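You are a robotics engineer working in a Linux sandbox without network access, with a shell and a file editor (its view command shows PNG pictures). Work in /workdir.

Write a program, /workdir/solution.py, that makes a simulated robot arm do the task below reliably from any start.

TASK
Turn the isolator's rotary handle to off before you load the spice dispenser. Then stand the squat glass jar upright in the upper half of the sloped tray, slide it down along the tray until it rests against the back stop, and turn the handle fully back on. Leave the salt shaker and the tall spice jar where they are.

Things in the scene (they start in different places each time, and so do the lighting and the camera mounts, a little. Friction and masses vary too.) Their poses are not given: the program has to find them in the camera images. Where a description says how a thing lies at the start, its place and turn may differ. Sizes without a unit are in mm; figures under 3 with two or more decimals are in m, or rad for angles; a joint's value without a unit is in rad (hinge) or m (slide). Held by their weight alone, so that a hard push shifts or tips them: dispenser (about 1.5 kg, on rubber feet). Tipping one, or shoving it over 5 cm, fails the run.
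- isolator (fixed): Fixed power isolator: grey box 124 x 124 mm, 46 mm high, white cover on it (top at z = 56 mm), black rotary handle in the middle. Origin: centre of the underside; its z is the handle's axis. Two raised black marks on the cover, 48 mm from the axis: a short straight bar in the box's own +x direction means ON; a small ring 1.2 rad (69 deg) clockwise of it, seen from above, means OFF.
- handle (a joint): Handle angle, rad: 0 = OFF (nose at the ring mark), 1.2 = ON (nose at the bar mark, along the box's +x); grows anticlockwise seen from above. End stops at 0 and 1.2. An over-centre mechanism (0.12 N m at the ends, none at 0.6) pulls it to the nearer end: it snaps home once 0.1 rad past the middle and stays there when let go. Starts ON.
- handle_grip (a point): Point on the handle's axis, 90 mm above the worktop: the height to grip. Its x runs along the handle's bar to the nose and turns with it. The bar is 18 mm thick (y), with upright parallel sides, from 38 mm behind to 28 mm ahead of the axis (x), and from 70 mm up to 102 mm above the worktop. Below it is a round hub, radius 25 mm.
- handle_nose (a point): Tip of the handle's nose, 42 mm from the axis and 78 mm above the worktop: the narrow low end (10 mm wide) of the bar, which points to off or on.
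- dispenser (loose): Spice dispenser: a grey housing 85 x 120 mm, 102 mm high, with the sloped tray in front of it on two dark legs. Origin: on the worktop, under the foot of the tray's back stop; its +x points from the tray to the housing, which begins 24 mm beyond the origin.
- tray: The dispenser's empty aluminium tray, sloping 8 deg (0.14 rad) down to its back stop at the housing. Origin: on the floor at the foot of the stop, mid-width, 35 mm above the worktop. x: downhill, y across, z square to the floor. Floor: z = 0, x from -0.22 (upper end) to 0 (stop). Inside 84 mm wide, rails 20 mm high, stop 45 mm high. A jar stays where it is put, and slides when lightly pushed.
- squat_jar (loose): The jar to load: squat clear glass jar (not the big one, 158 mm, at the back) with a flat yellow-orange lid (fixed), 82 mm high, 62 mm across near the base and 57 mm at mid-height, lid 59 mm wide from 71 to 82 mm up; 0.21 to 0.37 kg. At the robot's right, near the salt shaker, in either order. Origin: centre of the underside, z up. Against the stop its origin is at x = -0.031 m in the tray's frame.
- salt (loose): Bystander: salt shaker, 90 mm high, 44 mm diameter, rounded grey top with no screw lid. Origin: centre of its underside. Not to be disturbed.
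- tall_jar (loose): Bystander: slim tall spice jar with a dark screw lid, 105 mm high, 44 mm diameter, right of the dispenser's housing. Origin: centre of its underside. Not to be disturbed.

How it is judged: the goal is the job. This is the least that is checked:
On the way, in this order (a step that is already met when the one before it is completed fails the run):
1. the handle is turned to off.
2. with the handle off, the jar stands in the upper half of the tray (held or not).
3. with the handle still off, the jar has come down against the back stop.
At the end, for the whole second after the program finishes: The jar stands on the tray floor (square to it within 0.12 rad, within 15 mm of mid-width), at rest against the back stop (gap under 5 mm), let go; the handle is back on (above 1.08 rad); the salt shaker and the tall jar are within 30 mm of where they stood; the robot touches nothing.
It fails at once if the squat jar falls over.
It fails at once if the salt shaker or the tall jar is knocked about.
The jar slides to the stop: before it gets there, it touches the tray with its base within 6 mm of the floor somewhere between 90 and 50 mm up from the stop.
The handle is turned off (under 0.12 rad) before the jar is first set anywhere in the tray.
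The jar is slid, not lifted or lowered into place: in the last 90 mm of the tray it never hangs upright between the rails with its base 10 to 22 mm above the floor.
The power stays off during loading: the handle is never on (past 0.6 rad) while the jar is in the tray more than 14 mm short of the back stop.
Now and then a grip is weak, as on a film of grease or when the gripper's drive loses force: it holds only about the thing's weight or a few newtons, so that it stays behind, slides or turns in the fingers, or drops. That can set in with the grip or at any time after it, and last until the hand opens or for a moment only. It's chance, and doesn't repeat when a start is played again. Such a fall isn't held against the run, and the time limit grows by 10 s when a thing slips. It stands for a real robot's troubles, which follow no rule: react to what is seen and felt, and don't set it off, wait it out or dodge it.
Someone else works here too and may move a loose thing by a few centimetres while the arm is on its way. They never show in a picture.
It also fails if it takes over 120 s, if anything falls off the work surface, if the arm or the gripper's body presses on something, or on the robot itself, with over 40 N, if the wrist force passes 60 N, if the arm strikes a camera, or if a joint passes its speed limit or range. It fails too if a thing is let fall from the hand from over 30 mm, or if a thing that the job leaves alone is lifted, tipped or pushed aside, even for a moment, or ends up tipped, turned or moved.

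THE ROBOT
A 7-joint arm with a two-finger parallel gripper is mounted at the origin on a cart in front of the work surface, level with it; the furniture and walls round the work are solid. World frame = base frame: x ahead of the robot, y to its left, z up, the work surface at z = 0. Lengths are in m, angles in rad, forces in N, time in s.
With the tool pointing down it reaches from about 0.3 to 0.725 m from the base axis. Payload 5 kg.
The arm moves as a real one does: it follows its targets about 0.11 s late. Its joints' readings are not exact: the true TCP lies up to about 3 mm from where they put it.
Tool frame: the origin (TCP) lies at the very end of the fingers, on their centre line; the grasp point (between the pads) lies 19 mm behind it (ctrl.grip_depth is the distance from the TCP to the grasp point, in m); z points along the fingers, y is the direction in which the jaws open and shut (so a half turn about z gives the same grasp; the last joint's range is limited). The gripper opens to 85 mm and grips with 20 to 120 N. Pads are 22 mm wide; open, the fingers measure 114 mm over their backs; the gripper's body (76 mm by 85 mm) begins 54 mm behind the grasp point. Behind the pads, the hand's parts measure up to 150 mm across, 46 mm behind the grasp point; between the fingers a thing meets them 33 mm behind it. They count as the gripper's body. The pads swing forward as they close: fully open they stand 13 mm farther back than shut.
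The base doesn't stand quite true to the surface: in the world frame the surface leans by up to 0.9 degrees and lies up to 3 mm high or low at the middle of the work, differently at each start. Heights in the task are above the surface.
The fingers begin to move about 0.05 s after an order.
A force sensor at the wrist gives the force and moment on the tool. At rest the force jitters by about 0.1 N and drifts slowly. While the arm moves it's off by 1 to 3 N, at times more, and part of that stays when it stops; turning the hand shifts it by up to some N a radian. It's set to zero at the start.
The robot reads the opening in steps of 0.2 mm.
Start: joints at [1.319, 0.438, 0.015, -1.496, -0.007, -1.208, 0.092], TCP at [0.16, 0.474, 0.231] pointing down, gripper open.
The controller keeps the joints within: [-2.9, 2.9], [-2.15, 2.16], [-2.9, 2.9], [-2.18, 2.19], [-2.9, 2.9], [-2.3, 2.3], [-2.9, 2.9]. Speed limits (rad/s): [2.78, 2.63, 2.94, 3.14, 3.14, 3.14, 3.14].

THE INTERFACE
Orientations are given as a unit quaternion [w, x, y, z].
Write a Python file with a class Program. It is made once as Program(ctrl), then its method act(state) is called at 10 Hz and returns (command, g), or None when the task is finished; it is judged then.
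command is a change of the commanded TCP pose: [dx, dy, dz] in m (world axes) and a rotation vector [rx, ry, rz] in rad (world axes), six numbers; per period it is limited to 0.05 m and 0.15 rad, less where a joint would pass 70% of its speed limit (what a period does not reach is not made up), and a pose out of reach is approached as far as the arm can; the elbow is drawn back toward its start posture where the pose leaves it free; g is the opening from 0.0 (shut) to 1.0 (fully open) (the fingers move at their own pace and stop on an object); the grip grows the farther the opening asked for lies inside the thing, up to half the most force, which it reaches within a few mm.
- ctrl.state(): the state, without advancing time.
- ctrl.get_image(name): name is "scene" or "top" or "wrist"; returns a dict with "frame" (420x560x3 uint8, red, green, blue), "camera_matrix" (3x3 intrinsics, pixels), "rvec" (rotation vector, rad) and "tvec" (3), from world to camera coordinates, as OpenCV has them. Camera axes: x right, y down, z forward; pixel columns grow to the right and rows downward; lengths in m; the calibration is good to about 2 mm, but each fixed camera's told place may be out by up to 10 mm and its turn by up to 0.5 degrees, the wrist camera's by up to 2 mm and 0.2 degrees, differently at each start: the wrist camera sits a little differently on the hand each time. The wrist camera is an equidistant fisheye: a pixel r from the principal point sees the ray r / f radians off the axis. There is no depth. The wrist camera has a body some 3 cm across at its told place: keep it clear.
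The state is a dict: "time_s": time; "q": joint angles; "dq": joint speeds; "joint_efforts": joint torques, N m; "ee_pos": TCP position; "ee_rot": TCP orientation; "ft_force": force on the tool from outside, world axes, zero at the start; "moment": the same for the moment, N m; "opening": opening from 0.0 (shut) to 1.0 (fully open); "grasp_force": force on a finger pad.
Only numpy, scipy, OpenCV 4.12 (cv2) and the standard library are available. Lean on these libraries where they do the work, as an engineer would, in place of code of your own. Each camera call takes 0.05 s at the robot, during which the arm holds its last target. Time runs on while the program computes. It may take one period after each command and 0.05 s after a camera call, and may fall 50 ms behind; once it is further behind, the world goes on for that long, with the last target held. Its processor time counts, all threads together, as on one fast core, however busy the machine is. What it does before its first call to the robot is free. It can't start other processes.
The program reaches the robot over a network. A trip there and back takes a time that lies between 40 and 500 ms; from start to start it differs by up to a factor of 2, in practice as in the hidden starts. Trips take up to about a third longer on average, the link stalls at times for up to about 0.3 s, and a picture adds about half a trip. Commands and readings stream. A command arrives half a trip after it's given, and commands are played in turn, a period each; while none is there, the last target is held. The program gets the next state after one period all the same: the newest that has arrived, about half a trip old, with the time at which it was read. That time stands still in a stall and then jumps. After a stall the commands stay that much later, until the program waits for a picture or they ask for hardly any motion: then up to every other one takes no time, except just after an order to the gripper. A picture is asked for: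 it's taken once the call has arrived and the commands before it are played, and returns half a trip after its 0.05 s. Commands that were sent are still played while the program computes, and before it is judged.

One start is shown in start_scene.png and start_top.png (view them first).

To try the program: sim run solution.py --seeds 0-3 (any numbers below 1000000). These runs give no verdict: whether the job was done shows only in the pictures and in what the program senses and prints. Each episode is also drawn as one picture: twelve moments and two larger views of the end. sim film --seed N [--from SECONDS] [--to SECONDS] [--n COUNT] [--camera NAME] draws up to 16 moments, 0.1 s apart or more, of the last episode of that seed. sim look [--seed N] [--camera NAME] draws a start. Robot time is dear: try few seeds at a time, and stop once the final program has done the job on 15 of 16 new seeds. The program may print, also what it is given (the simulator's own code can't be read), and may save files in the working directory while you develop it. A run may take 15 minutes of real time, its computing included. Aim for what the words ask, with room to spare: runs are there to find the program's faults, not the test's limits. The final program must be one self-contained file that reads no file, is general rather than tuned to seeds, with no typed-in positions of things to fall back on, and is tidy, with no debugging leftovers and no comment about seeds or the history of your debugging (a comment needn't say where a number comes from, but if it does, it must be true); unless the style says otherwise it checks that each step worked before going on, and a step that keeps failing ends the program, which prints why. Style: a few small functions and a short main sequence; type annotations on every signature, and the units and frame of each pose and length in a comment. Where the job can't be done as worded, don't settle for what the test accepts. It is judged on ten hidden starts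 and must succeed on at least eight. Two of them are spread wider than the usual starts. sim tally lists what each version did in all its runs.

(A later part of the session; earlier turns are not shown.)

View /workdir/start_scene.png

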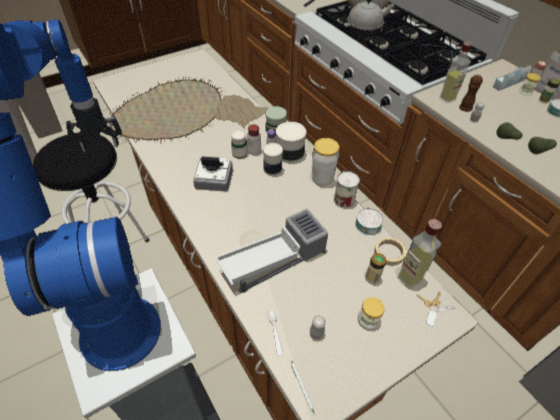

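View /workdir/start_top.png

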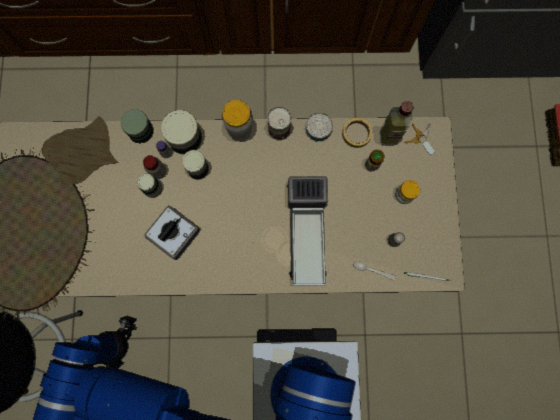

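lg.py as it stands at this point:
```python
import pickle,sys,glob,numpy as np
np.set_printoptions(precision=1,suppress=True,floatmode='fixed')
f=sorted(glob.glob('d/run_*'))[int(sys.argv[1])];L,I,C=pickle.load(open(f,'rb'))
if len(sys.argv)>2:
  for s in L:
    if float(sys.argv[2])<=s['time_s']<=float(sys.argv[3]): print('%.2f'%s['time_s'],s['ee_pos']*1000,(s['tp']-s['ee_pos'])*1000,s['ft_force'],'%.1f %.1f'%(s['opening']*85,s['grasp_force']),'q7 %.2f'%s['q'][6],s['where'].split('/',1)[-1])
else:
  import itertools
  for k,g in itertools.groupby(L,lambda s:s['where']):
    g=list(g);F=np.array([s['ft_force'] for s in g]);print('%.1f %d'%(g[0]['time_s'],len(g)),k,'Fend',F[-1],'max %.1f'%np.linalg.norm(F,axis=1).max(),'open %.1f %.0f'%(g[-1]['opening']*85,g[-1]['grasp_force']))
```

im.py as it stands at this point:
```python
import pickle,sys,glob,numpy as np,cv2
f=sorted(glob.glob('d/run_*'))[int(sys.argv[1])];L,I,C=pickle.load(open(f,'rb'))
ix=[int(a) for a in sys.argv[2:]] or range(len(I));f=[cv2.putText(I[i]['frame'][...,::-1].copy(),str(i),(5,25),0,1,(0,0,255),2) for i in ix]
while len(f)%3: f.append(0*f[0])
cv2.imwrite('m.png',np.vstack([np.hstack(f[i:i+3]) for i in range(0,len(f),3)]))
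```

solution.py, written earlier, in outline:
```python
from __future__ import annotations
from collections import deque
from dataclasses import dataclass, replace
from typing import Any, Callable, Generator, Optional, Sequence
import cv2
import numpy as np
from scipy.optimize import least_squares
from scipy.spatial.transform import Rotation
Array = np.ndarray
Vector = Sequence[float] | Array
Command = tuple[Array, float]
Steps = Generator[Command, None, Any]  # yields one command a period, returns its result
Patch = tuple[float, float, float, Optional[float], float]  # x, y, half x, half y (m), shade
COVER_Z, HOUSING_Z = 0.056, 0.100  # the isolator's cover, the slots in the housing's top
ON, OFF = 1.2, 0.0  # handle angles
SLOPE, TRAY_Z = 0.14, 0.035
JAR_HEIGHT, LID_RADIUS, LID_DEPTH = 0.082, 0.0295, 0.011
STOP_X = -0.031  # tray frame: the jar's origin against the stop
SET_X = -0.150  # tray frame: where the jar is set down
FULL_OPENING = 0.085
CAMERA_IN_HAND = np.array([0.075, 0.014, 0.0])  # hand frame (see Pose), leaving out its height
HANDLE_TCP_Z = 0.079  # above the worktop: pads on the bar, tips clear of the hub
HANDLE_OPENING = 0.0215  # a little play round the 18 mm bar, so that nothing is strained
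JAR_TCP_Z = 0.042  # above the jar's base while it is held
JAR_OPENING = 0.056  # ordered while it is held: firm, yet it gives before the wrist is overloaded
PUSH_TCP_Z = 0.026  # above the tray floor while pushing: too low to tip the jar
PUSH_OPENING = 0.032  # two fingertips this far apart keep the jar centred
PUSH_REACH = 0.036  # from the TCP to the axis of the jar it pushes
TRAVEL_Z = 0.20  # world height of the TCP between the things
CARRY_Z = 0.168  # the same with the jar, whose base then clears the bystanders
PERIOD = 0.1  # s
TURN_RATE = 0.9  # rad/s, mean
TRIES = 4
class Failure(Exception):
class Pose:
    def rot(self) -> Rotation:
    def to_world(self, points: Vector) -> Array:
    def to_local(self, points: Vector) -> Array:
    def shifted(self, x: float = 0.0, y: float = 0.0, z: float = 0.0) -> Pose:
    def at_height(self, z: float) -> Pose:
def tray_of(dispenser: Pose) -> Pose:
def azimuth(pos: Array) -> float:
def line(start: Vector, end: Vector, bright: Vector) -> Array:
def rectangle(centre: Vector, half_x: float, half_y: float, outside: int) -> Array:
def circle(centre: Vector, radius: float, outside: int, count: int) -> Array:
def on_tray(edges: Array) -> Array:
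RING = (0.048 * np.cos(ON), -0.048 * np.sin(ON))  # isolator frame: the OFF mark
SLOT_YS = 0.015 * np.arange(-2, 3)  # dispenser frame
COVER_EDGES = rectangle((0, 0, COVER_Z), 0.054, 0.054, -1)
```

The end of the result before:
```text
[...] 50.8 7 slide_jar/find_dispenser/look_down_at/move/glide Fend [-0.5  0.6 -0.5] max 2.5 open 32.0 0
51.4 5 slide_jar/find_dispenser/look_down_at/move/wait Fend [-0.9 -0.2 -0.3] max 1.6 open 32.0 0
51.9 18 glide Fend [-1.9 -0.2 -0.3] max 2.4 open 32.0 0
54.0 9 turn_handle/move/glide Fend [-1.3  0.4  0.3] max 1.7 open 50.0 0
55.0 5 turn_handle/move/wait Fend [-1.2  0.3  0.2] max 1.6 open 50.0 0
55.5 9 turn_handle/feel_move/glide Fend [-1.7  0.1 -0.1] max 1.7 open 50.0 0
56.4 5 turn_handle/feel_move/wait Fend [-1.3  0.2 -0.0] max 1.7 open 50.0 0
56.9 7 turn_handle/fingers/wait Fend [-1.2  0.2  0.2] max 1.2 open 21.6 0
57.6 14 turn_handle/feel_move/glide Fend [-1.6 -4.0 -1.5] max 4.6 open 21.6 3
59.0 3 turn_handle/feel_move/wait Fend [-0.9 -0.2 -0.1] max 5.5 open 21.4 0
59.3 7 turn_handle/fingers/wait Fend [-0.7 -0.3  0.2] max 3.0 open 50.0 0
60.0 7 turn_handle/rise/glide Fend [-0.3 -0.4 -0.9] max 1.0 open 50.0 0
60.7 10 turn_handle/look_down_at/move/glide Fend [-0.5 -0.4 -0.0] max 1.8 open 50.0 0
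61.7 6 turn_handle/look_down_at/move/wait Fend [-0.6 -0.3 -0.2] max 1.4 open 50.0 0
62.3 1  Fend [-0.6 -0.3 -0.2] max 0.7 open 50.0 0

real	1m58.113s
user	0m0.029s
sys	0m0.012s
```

```bash
cd /workdir; ls -la d; python3 lg.py -1 26.4 28.6;  python3 lg.py -2 | sed -n 15,60p; python3 im.py -2 4 5 6 7 8 9; sed -i "s|s.fn='/workdir/d/run_%d.pkl'%_t.time()|s.fn='/workdir/d/run_%.3f.pkl'%_t.time()|" wrap.txt
```

View /workdir/pics/film_6_4.png

```text
total 37196
drwxr-xr-x 2 agent agent    4096 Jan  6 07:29 .
drwxr-xr-x 4 agent agent    4096 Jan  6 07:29 ..
-rw-r--r-- 1 agent agent 2118440 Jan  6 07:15 p0_1799219737.pkl
-rw-r--r-- 1 agent agent 9341705 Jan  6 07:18 p1.pkl
-rw-r--r-- 1 agent agent 9629297 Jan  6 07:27 run_1799220352.pkl
-rw-r--r-- 1 agent agent 8148818 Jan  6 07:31 run_1799220594.pkl
-rw-r--r-- 1 agent agent 8832609 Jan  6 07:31 run_1799220595.pkl
26.62 [ 594.9 -277.0   37.6] [-0.1 -0.3 -0.5] [-0.9 -0.5  0.0] 85.0 0.0 q7 -0.05 grasp_jar/squeeze/fingers/wait
26.72 [ 594.9 -277.0   37.6] [-0.1 -0.3 -0.5] [-0.9 -0.5  0.1] 85.0 0.0 q7 -0.05 grasp_jar/squeeze/fingers/wait
26.82 [ 594.9 -277.1   37.6] [-0.1 -0.2 -0.5] [-0.9 -0.5  0.1] 85.0 0.0 q7 -0.05 grasp_jar/squeeze/fingers/wait
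26.93 [ 594.9 -277.1   37.6] [-0.1 -0.2 -0.5] [-1.0 -0.5  0.1] 78.4 0.0 q7 -0.05 grasp_jar/squeeze/fingers/wait
26.99 [ 594.9 -277.2   37.6] [-0.1 -0.2 -0.5] [-1.0 -0.4  0.1] 69.4 0.0 q7 -0.05 grasp_jar/squeeze/fingers/wait
27.13 [ 594.9 -277.2   37.7] [-0.1 -0.1 -0.5] [-0.6  0.1  2.0] 61.0 1.3 q7 -0.05 grasp_jar/squeeze/fingers/wait
27.20 [ 594.9 -277.2   37.7] [-0.0 -0.1  0.1] [-0.8  0.0  1.9] 61.0 1.3 q7 -0.05 grasp_jar/squeeze
27.32 [ 594.9 -277.1   37.7] [-0.1 -0.2  0.7] [-0.6  0.1  2.0] 61.0 1.3 q7 -0.05 grasp_jar/squeeze
27.39 [ 594.9 -277.2   37.7] [-0.1 -0.1  1.2] [-0.7  0.1  1.9] 61.0 1.3 q7 -0.05 grasp_jar/squeeze
27.52 [ 594.9 -277.2   37.7] [-0.1 -0.1  1.8] [-2.5  2.0 14.9] 60.2 12.2 q7 -0.05 grasp_jar/squeeze
27.61 [ 595.0 -277.3   37.9] [-0.1 -0.0  2.3] [-4.6  3.7 31.3] 59.6 27.7 q7 -0.05 grasp_jar/squeeze
27.73 [ 595.0 -277.3   38.0] [-0.2 -0.0  2.1] [-8.8  6.5 47.4] 59.0 45.9 q7 -0.05 grasp_jar/squeeze/wait
27.80 [ 595.0 -277.3   38.0] [-0.2 -0.0  2.1] [-9.9  6.9 52.8] 58.8 52.8 q7 -0.05 grasp_jar/squeeze/wait
27.93 [ 595.0 -277.3   38.0] [-0.2 -0.0  4.7] [-10.1   7.3  52.9] 58.8 53.3 q7 -0.05 carry_to_tray/glide
28.02 [ 595.0 -277.3   38.0] [-0.2 -0.0 12.2] [-10.2   7.3  53.0] 58.8 53.3 q7 -0.05 carry_to_tray/glide
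28.13 [ 595.0 -277.3   38.0] [-0.2 -0.0 24.2] [-10.2   7.2  53.0] 58.8 53.3 q7 -0.05 carry_to_tray/glide
28.23 [ 595.0 -277.3   38.0] [-0.2 -0.0 39.5] [-10.1   7.2  53.0] 58.8 53.3 q7 -0.05 carry_to_tray/glide
28.33 [ 594.8 -277.3   38.3] [-0.0 -0.1 56.6] [ 2.7 -0.9 17.7] 58.4 60.2 q7 -0.05 carry_to_tray/glide
28.36 [ 594.4 -277.1   38.6] [ 0.5 -0.2 74.6] [ 0.6 -0.9 -2.3] 58.2 64.6 q7 -0.05 carry_to_tray/glide
28.52 [ 589.2 -276.7   49.7] [ 5.6 -0.6 80.9] [-0.7  0.4 -5.1] 58.2 64.9 q7 -0.05 carry_to_tray/glide
16.6 18 find_dispenser/look_down_at/move/glide Fend [1.1 0.6 0.3] max 2.3 open 50.0 0
18.4 11 find_dispenser/look_down_at/move/wait Fend [ 0.1 -0.9 -0.1] max 1.8 open 50.0 0
19.5 16 stand_jar_in_tray/find_jar/look_down_at/move/glide Fend [0.3 0.2 0.3] max 1.0 open 50.0 0
21.6 11 stand_jar_in_tray/find_jar/look_down_at/move/wait Fend [ 0.0 -0.8  0.2] max 1.6 open 50.0 0
22.8 10 stand_jar_in_tray/grasp_jar/glide Fend [-0.4 -1.6 -0.2] max 1.6 open 85.0 0
24.3 6 stand_jar_in_tray/grasp_jar/move/glide Fend [-0.5 -1.3  0.0] max 1.4 open 85.0 0
24.9 6 stand_jar_in_tray/grasp_jar/move/wait Fend [-0.1 -0.8  0.0] max 0.8 open 85.0 0
25.5 14 stand_jar_in_tray/grasp_jar/feel_move/glide Fend [-0.3 -0.4 -0.4] max 1.3 open 85.0 0
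27.3 5 stand_jar_in_tray/grasp_jar/feel_move/wait Fend [-0.2 -1.1 -0.2] max 1.2 open 85.0 0
27.9 7 stand_jar_in_tray/grasp_jar/squeeze/fingers/wait Fend [-0.9 -1.4  0.6] max 1.8 open 61.2 0
28.6 5 stand_jar_in_tray/grasp_jar/squeeze Fend [-1.0 -0.2  5.0] max 5.1 open 60.4 9
29.1 2 stand_jar_in_tray/grasp_jar/squeeze/wait Fend [-0.3 -0.7 -2.9] max 3.0 open 59.4 29
29.3 11 stand_jar_in_tray/carry_to_tray/glide Fend [-1.0 -0.6 -2.5] max 3.6 open 58.4 65
30.4 16 stand_jar_in_tray/carry_to_tray/move/glide Fend [ 0.4  0.2 -4.4] max 4.4 open 58.4 65
31.9 11 stand_jar_in_tray/carry_to_tray/move/wait Fend [ 0.3 -0.6 -2.6] max 3.1 open 58.4 65
33.1 7 stand_jar_in_tray/carry_to_tray/move/glide Fend [ 0.3 -0.9 -2.2] max 2.7 open 58.4 65
34.4 6 stand_jar_in_tray/carry_to_tray/move/wait Fend [ 0.2 -0.5 -2.7] max 3.4 open 58.4 65
35.0 7 stand_jar_in_tray/carry_to_tray/set_down/feel_move/glide Fend [-1.0 -0.6 -2.4] max 2.7 open 58.4 65
36.2 6 stand_jar_in_tray/carry_to_tray/set_down/feel_move/wait Fend [ 0.1 -0.6 -2.5] max 3.0 open 58.4 65
36.8 3 stand_jar_in_tray/carry_to_tray/set_down/touch Fend [ 0.3 -0.6 -2.6] max 2.7 open 58.4 65
37.0 1 stand_jar_in_tray/carry_to_tray/set_down/touch/wait Fend [ 0.3 -0.6 -2.6] max 2.7 open 58.4 65
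37.2 53 stand_jar_in_tray/carry_to_tray/set_down/touch Fend [-0.0 -0.4  1.1] max 2.8 open 58.4 65
42.5 8 stand_jar_in_tray/fingers/wait Fend [ 0.1 -0.6 -0.1] max 14.7 open 85.0 0
43.3 7 slide_jar/move/glide Fend [ 1.2 -0.5  0.0] max 1.3 open 85.0 0
44.5 6 slide_jar/move/wait Fend [ 0.1 -0.6 -0.2] max 1.2 open 85.0 0
45.1 9 slide_jar/fingers/wait Fend [ 0.1 -0.6  0.1] max 0.7 open 32.2 0
46.0 5 slide_jar/feel_move/glide Fend [ 0.2 -0.5 -0.0] max 0.6 open 32.0 0
46.5 6 slide_jar/feel_move/wait Fend [ 0.2 -0.5 -0.1] max 0.8 open 32.0 0
47.1 35 slide_jar/feel_move/glide Fend [-0.0 -0.7 -0.2] max 1.1 open 32.0 0
50.6 4 slide_jar/feel_move/wait Fend [-0.1 -0.4 -0.2] max 0.7 open 32.0 0
51.0 33 slide_jar/touch Fend [-4.1 -1.9  1.8] max 4.8 open 32.0 2
54.3 4 slide_jar/glide Fend [-6.8 -2.1  6.1] max 9.3 open 32.0 2
54.7 9 slide_jar/rise/glide Fend [ 0.3 -0.3 -0.8] max 9.7 open 32.0 0
55.6 7 slide_jar/find_dispenser/look_down_at/move/glide Fend [ 0.4 -0.3 -0.6] max 1.3 open 32.0 0
56.3 6 slide_jar/find_dispenser/look_down_at/move/wait Fend [ 0.4 -0.9  0.3] max 1.4 open 32.0 0
56.9 18 glide Fend [-0.5 -0.4 -0.1] max 1.6 open 32.0 0
59.3 9 turn_handle/move/glide Fend [-0.4  0.4 -0.1] max 1.6 open 50.0 0
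60.2 6 turn_handle/move/wait Fend [-0.0  0.1 -0.3] max 1.2 open 50.0 0
60.8 9 turn_handle/feel_move/glide Fend [-0.2 -0.1  0.9] max 0.9 open 50.0 0
61.7 6 turn_handle/feel_move/wait Fend [0.1 0.0 0.1] max 0.8 open 50.0 0
62.3 7 turn_handle/fingers/wait Fend [0.0 0.2 0.0] max 0.4 open 23.2 0
63.0 14 turn_handle/feel_move/glide Fend [-1.1  2.9  3.1] max 21.3 open 21.6 4
64.4 8 turn_handle/feel_move/wait Fend [-0.3  4.6 -2.7] max 5.4 open 21.6 2
65.2 8 turn_handle/fingers/wait Fend [-0.6  0.1  0.0] max 12.3 open 49.8 0
66.0 7 turn_handle/rise/glide Fend [-0.5 -0.1 -0.0] max 0.6 open 50.0 0
66.7 10 turn_handle/look_down_at/move/glide Fend [-0.7 -0.0  0.2] max 1.3 open 50.0 0
```

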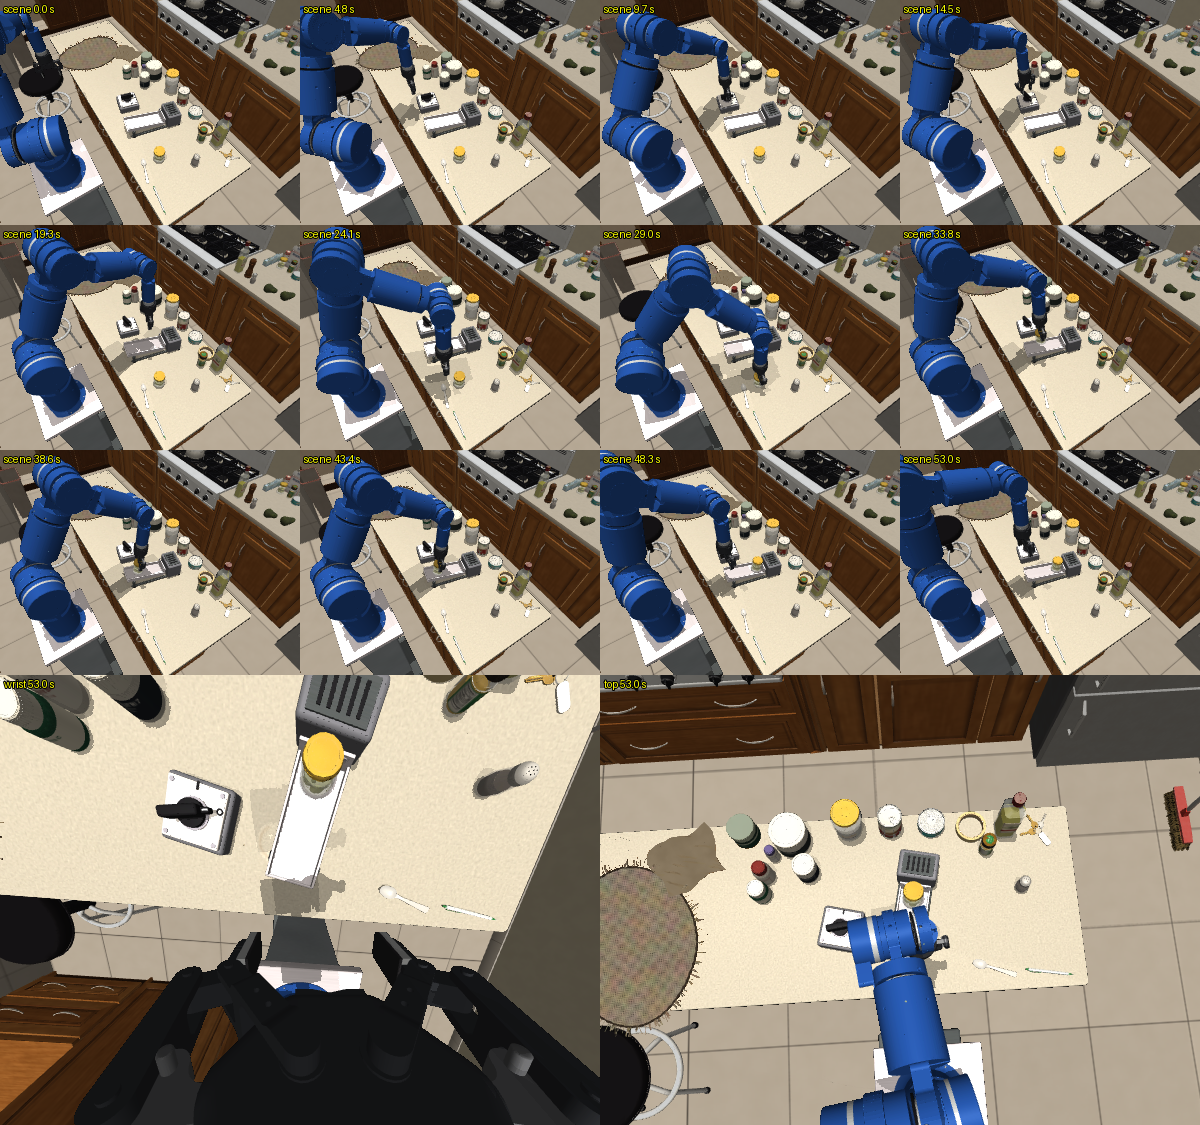

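```bash
cd /workdir; sim film --seed 4 --from 42.5 --to 47 --n 16 --camera wrist; python3 lg.py -2 27.9 30.0; python3 lg.py -2 63 66
```

```text
picture: /workdir/pics/part_0_4.png
27.99 [ 460.7 -250.9   36.2] [ 0.1 -0.4  0.1] [-0.2 -1.1 -0.1] 85.0 0.0 q7 0.54 grasp_jar/squeeze/fingers/wait
28.11 [ 460.4 -250.9   35.8] [ 0.3 -0.5  0.4] [-0.2 -1.1 -0.1] 85.0 0.0 q7 0.55 grasp_jar/squeeze/fingers/wait
28.18 [ 460.4 -250.8   35.6] [ 0.4 -0.6  0.7] [-0.2 -0.9 -0.1] 85.0 0.0 q7 0.55 grasp_jar/squeeze/fingers/wait
28.29 [ 460.1 -250.7   35.2] [ 0.6 -0.7  1.0] [-0.2 -1.0 -0.2] 84.4 0.0 q7 0.55 grasp_jar/squeeze/fingers/wait
28.41 [ 459.9 -250.6   34.9] [ 0.8 -0.7  1.4] [-0.2 -0.9 -0.0] 69.4 0.0 q7 0.55 grasp_jar/squeeze/fingers/wait
28.48 [ 459.8 -250.6   34.7] [ 0.9 -0.7  1.6] [-0.9 -1.4  0.6] 61.2 0.3 q7 0.55 grasp_jar/squeeze/fingers/wait
28.56 [ 459.8 -250.6   34.6] [ 1.0 -0.8  2.3] [ 0.3 -1.0  1.8] 61.0 1.3 q7 0.55 grasp_jar/squeeze
28.68 [ 459.9 -250.6   35.3] [ 0.9 -0.8  2.2] [-0.3 -0.8 -2.3] 61.0 1.1 q7 0.55 grasp_jar/squeeze
28.80 [ 460.3 -250.7   36.2] [ 0.4 -0.6  1.9] [-0.4 -0.8 -1.6] 61.0 0.9 q7 0.55 grasp_jar/squeeze
28.88 [ 460.7 -250.9   36.6] [ 0.1 -0.4  2.1] [-0.5 -0.4 -1.7] 61.0 0.8 q7 0.56 grasp_jar/squeeze
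29.00 [ 461.1 -251.2   36.8] [-0.4 -0.2  2.5] [-1.0 -0.2  5.0] 60.4 8.5 q7 0.56 grasp_jar/squeeze
29.08 [ 461.3 -251.3   37.0] [-0.5 -0.1  2.2] [-0.2 -0.9 -2.7] 60.2 12.0 q7 0.56 grasp_jar/squeeze/wait
29.18 [ 461.5 -251.3   37.5] [-0.8 -0.1  1.8] [-0.3 -0.7 -2.9] 59.4 29.1 q7 0.56 grasp_jar/squeeze/wait
29.27 [ 461.9 -251.4   38.0] [-1.1  0.0  3.8] [-0.2 -0.8 -2.6] 58.8 49.2 q7 0.56 carry_to_tray/glide
29.40 [ 462.5 -251.8   39.0] [-1.7  0.4 10.5] [-0.3 -0.7 -2.5] 58.4 64.6 q7 0.56 carry_to_tray/glide
29.51 [ 462.9 -252.0   39.7] [-2.1  0.6 21.8] [-0.3 -0.9 -2.6] 58.4 64.6 q7 0.56 carry_to_tray/glide
29.58 [ 462.1 -251.6   39.9] [-1.4  0.3 37.0] [-0.3 -0.7 -2.7] 58.4 64.6 q7 0.56 carry_to_tray/glide
29.68 [ 461.7 -251.4   39.9] [-1.0  0.0 54.6] [ 0.0 -0.7 -2.8] 58.4 64.6 q7 0.56 carry_to_tray/glide
29.77 [ 461.1 -251.2   40.0] [-0.3 -0.2 72.8] [ 0.1 -0.7 -3.0] 58.4 64.6 q7 0.56 carry_to_tray/glide
29.90 [ 459.2 -250.3   43.5] [ 1.6 -1.1 86.9] [ 0.5 -1.5 -3.2] 58.4 64.6 q7 0.56 carry_to_tray/glide
30.00 [ 456.7 -249.1   51.5] [ 4.1 -2.2 94.3] [-0.8 -0.8 -3.4] 58.4 64.6 q7 0.57 carry_to_tray/glide
63.02 [406.1 338.4  76.5] [-0.3 -0.5 -0.4] [-0.4  0.2  0.1] 21.4 0.0 q7 -0.76 feel_move/glide
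63.08 [406.2 338.5  76.5] [-0.4 -0.6 -0.5] [-0.3  0.1 -0.0] 21.4 0.0 q7 -0.76 feel_move/glide
63.22 [406.3 338.6  76.6] [-0.5 -0.7 -0.5] [-0.3  0.2  0.1] 21.4 0.0 q7 -0.76 feel_move/glide
63.32 [406.4 338.6  76.6] [-0.6 -0.8 -0.5] [-0.2  0.1  0.0] 21.4 0.0 q7 -0.76 feel_move/glide
63.41 [406.5 338.7  76.6] [-0.6 -0.8 -0.5] [-0.2  0.2  0.0] 21.4 0.0 q7 -0.77 feel_move/glide
63.51 [406.6 338.6  76.6] [-0.7 -0.7 -0.5] [-0.3  0.6 -0.1] 21.4 0.0 q7 -0.77 feel_move/glide
63.62 [406.6 338.6  76.6] [-0.7 -0.7 -0.5] [-0.3  0.3 -0.1] 21.4 0.0 q7 -0.80 feel_move/glide
63.66 [406.7 338.6  76.6] [-0.9 -0.7 -0.5] [-0.4  0.0 -0.4] 21.4 0.0 q7 -0.82 feel_move/glide
63.76 [407.1 339.1  76.0] [-1.3 -1.3  0.1] [-14.6  -3.3  15.1] 21.6 7.7 q7 -0.88 feel_move/glide
63.90 [406.2 339.5  73.8] [-0.3 -1.6  2.3] [-3.8 -0.4 14.8] 21.6 7.5 q7 -1.00 feel_move/glide
64.00 [406.0 339.3  73.7] [-0.2 -1.4  2.4] [-3.9  2.7 10.3] 21.6 6.8 q7 -1.10 feel_move/glide
64.08 [405.8 339.2  73.8] [-0.0 -1.4  2.3] [-1.5  3.6  4.9] 21.6 6.0 q7 -1.19 feel_move/glide
64.22 [405.6 339.1  73.7] [ 0.2 -1.2  2.4] [-0.7  2.8  4.0] 21.6 4.5 q7 -1.35 feel_move/glide
64.31 [405.5 339.0  73.6] [ 0.3 -1.1  2.5] [-1.1  2.9  3.1] 21.6 3.5 q7 -1.45 feel_move/glide
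64.42 [405.4 338.9  73.5] [ 0.4 -1.0  2.6] [-1.6  1.2  2.4] 21.6 1.7 q7 -1.57 feel_move/wait
64.52 [405.4 338.7  73.4] [ 0.4 -0.8  2.7] [-0.4  0.7  0.4] 21.6 0.3 q7 -1.66 feel_move/wait
64.59 [405.4 338.5  73.2] [ 0.4 -0.7  2.8] [-0.4  0.4  0.0] 21.4 0.0 q7 -1.72 feel_move/wait
64.69 [405.4 338.5  73.2] [ 0.4 -0.6  2.9] [-0.7  0.3 -0.5] 21.4 0.0 q7 -1.78 feel_move/wait
64.81 [405.5 338.5  73.2] [ 0.3 -0.6  2.9] [-0.9  0.0 -0.3] 21.4 0.0 q7 -1.82 feel_move/wait
64.92 [405.4 338.6  73.4] [ 0.4 -0.8  2.7] [-0.7  0.3 -0.0] 21.4 0.0 q7 -1.84 feel_move/wait
65.02 [404.8 337.9  74.2] [ 1.0 -0.1  1.9] [-0.9  0.5 -0.0] 21.4 0.0 q7 -1.85 feel_move/wait
65.08 [404.5 336.9  74.6] [1.3 1.0 1.5] [-0.3  4.6 -2.7] 21.6 2.5 q7 -1.85 feel_move/wait
65.17 [404.4 336.8  75.1] [1.4 1.1 1.0] [ 3.1  8.0 -8.9] 21.6 4.4 q7 -1.86 fingers/wait
65.24 [404.5 337.0  75.8] [1.3 0.9 0.3] [-0.4  1.7 -1.6] 21.6 0.8 q7 -1.86 fingers/wait
65.40 [405.7 337.3  77.4] [ 0.1  0.5 -1.3] [-0.6  0.0  0.0] 21.4 0.0 q7 -1.87 fingers/wait
65.47 [406.4 337.8  78.2] [-0.6  0.1 -2.2] [-0.7  0.2 -0.2] 21.4 0.0 q7 -1.87 fingers/wait
65.60 [407.1 338.7  79.5] [-1.3 -0.9 -3.4] [-0.6  0.2  0.3] 21.4 0.0 q7 -1.88 fingers/wait
65.67 [407.0 338.9  79.4] [-1.2 -1.0 -3.4] [-0.5  0.1  0.2] 26.2 0.0 q7 -1.88 fingers/wait
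65.77 [406.7 338.7  78.3] [-0.8 -0.8 -2.2] [-0.5  0.1  0.2] 40.8 0.0 q7 -1.89 fingers/wait
65.86 [406.3 338.5  77.2] [-0.5 -0.6 -1.1] [-0.6  0.1  0.0] 49.8 0.0 q7 -1.89 fingers/wait
```

View /workdir/pics/part_0_4.png

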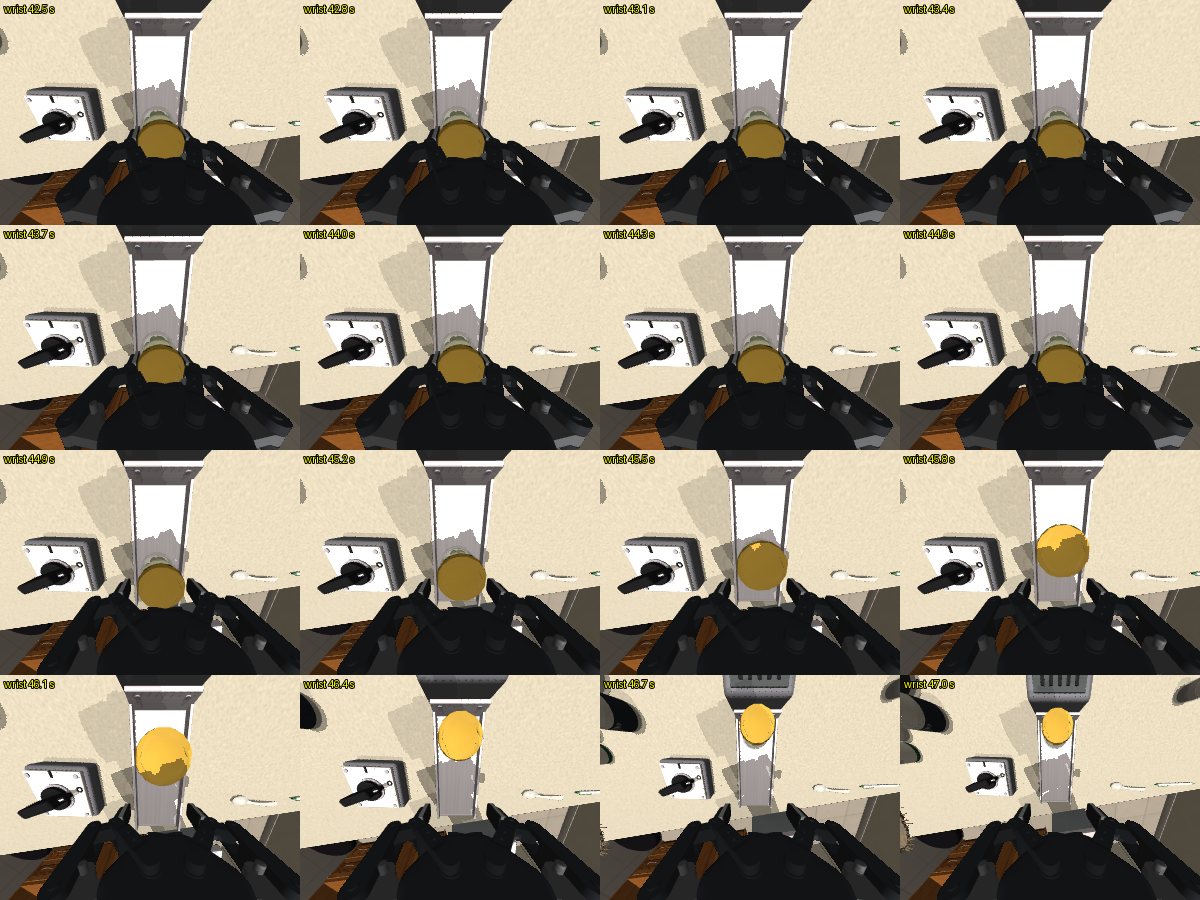

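```bash
cd /workdir; cat > ov.py <<'E'
import pickle,sys,glob,numpy as np,cv2
import solution as S
np.set_printoptions(precision=4,suppress=True)
out=[]
for k in sys.argv[1:]:
  L,I,C=pickle.load(open(sorted(glob.glob('d/run_*'))[int(k)],'rb'));seen=set()
  for n,i,a in C[::-1]:
    if n!='see_jar' or i in seen: continue
    seen.add(i);v=S.View(I[i],True);p=S.see_jar(v,S.Pose(*a[0]),a[1])
    if p is None: continue
    y=cv2.cvtColor(np.clip(v.yellow*200+30,0,255).astype('u1'),cv2.COLOR_GRAY2BGR)
    c=v.project(p.to_world([[0,0,.082]]))[0].astype(int);T=[]
    for b in (I[i]['frame'][...,::-1].copy(),y):
      o=cv2.getRectSubPix(b,(200,200),tuple(map(float,c)));o=cv2.resize(o,None,fx=1.5,fy=1.5)
      for z in (.082,.071):
        for q in v.project(p.to_world(S.circle((0,0,z),.0295,1,36)[:,0])): cv2.circle(o,tuple(((q-c+100)*1.5-.5).round().astype(int).tolist()),1,(0,0,255) if z>.08 else (255,0,0),-1)
      T.append(o)
    out.append(np.vstack(T))
while len(out)%6: out.append(0*out[0])
cv2.imwrite('m.png',np.vstack([np.hstack(out[i:i+6]) for i in range(0,len(out),6)]))
E
python3 ov.py -1 -2
```

View /workdir/m.png

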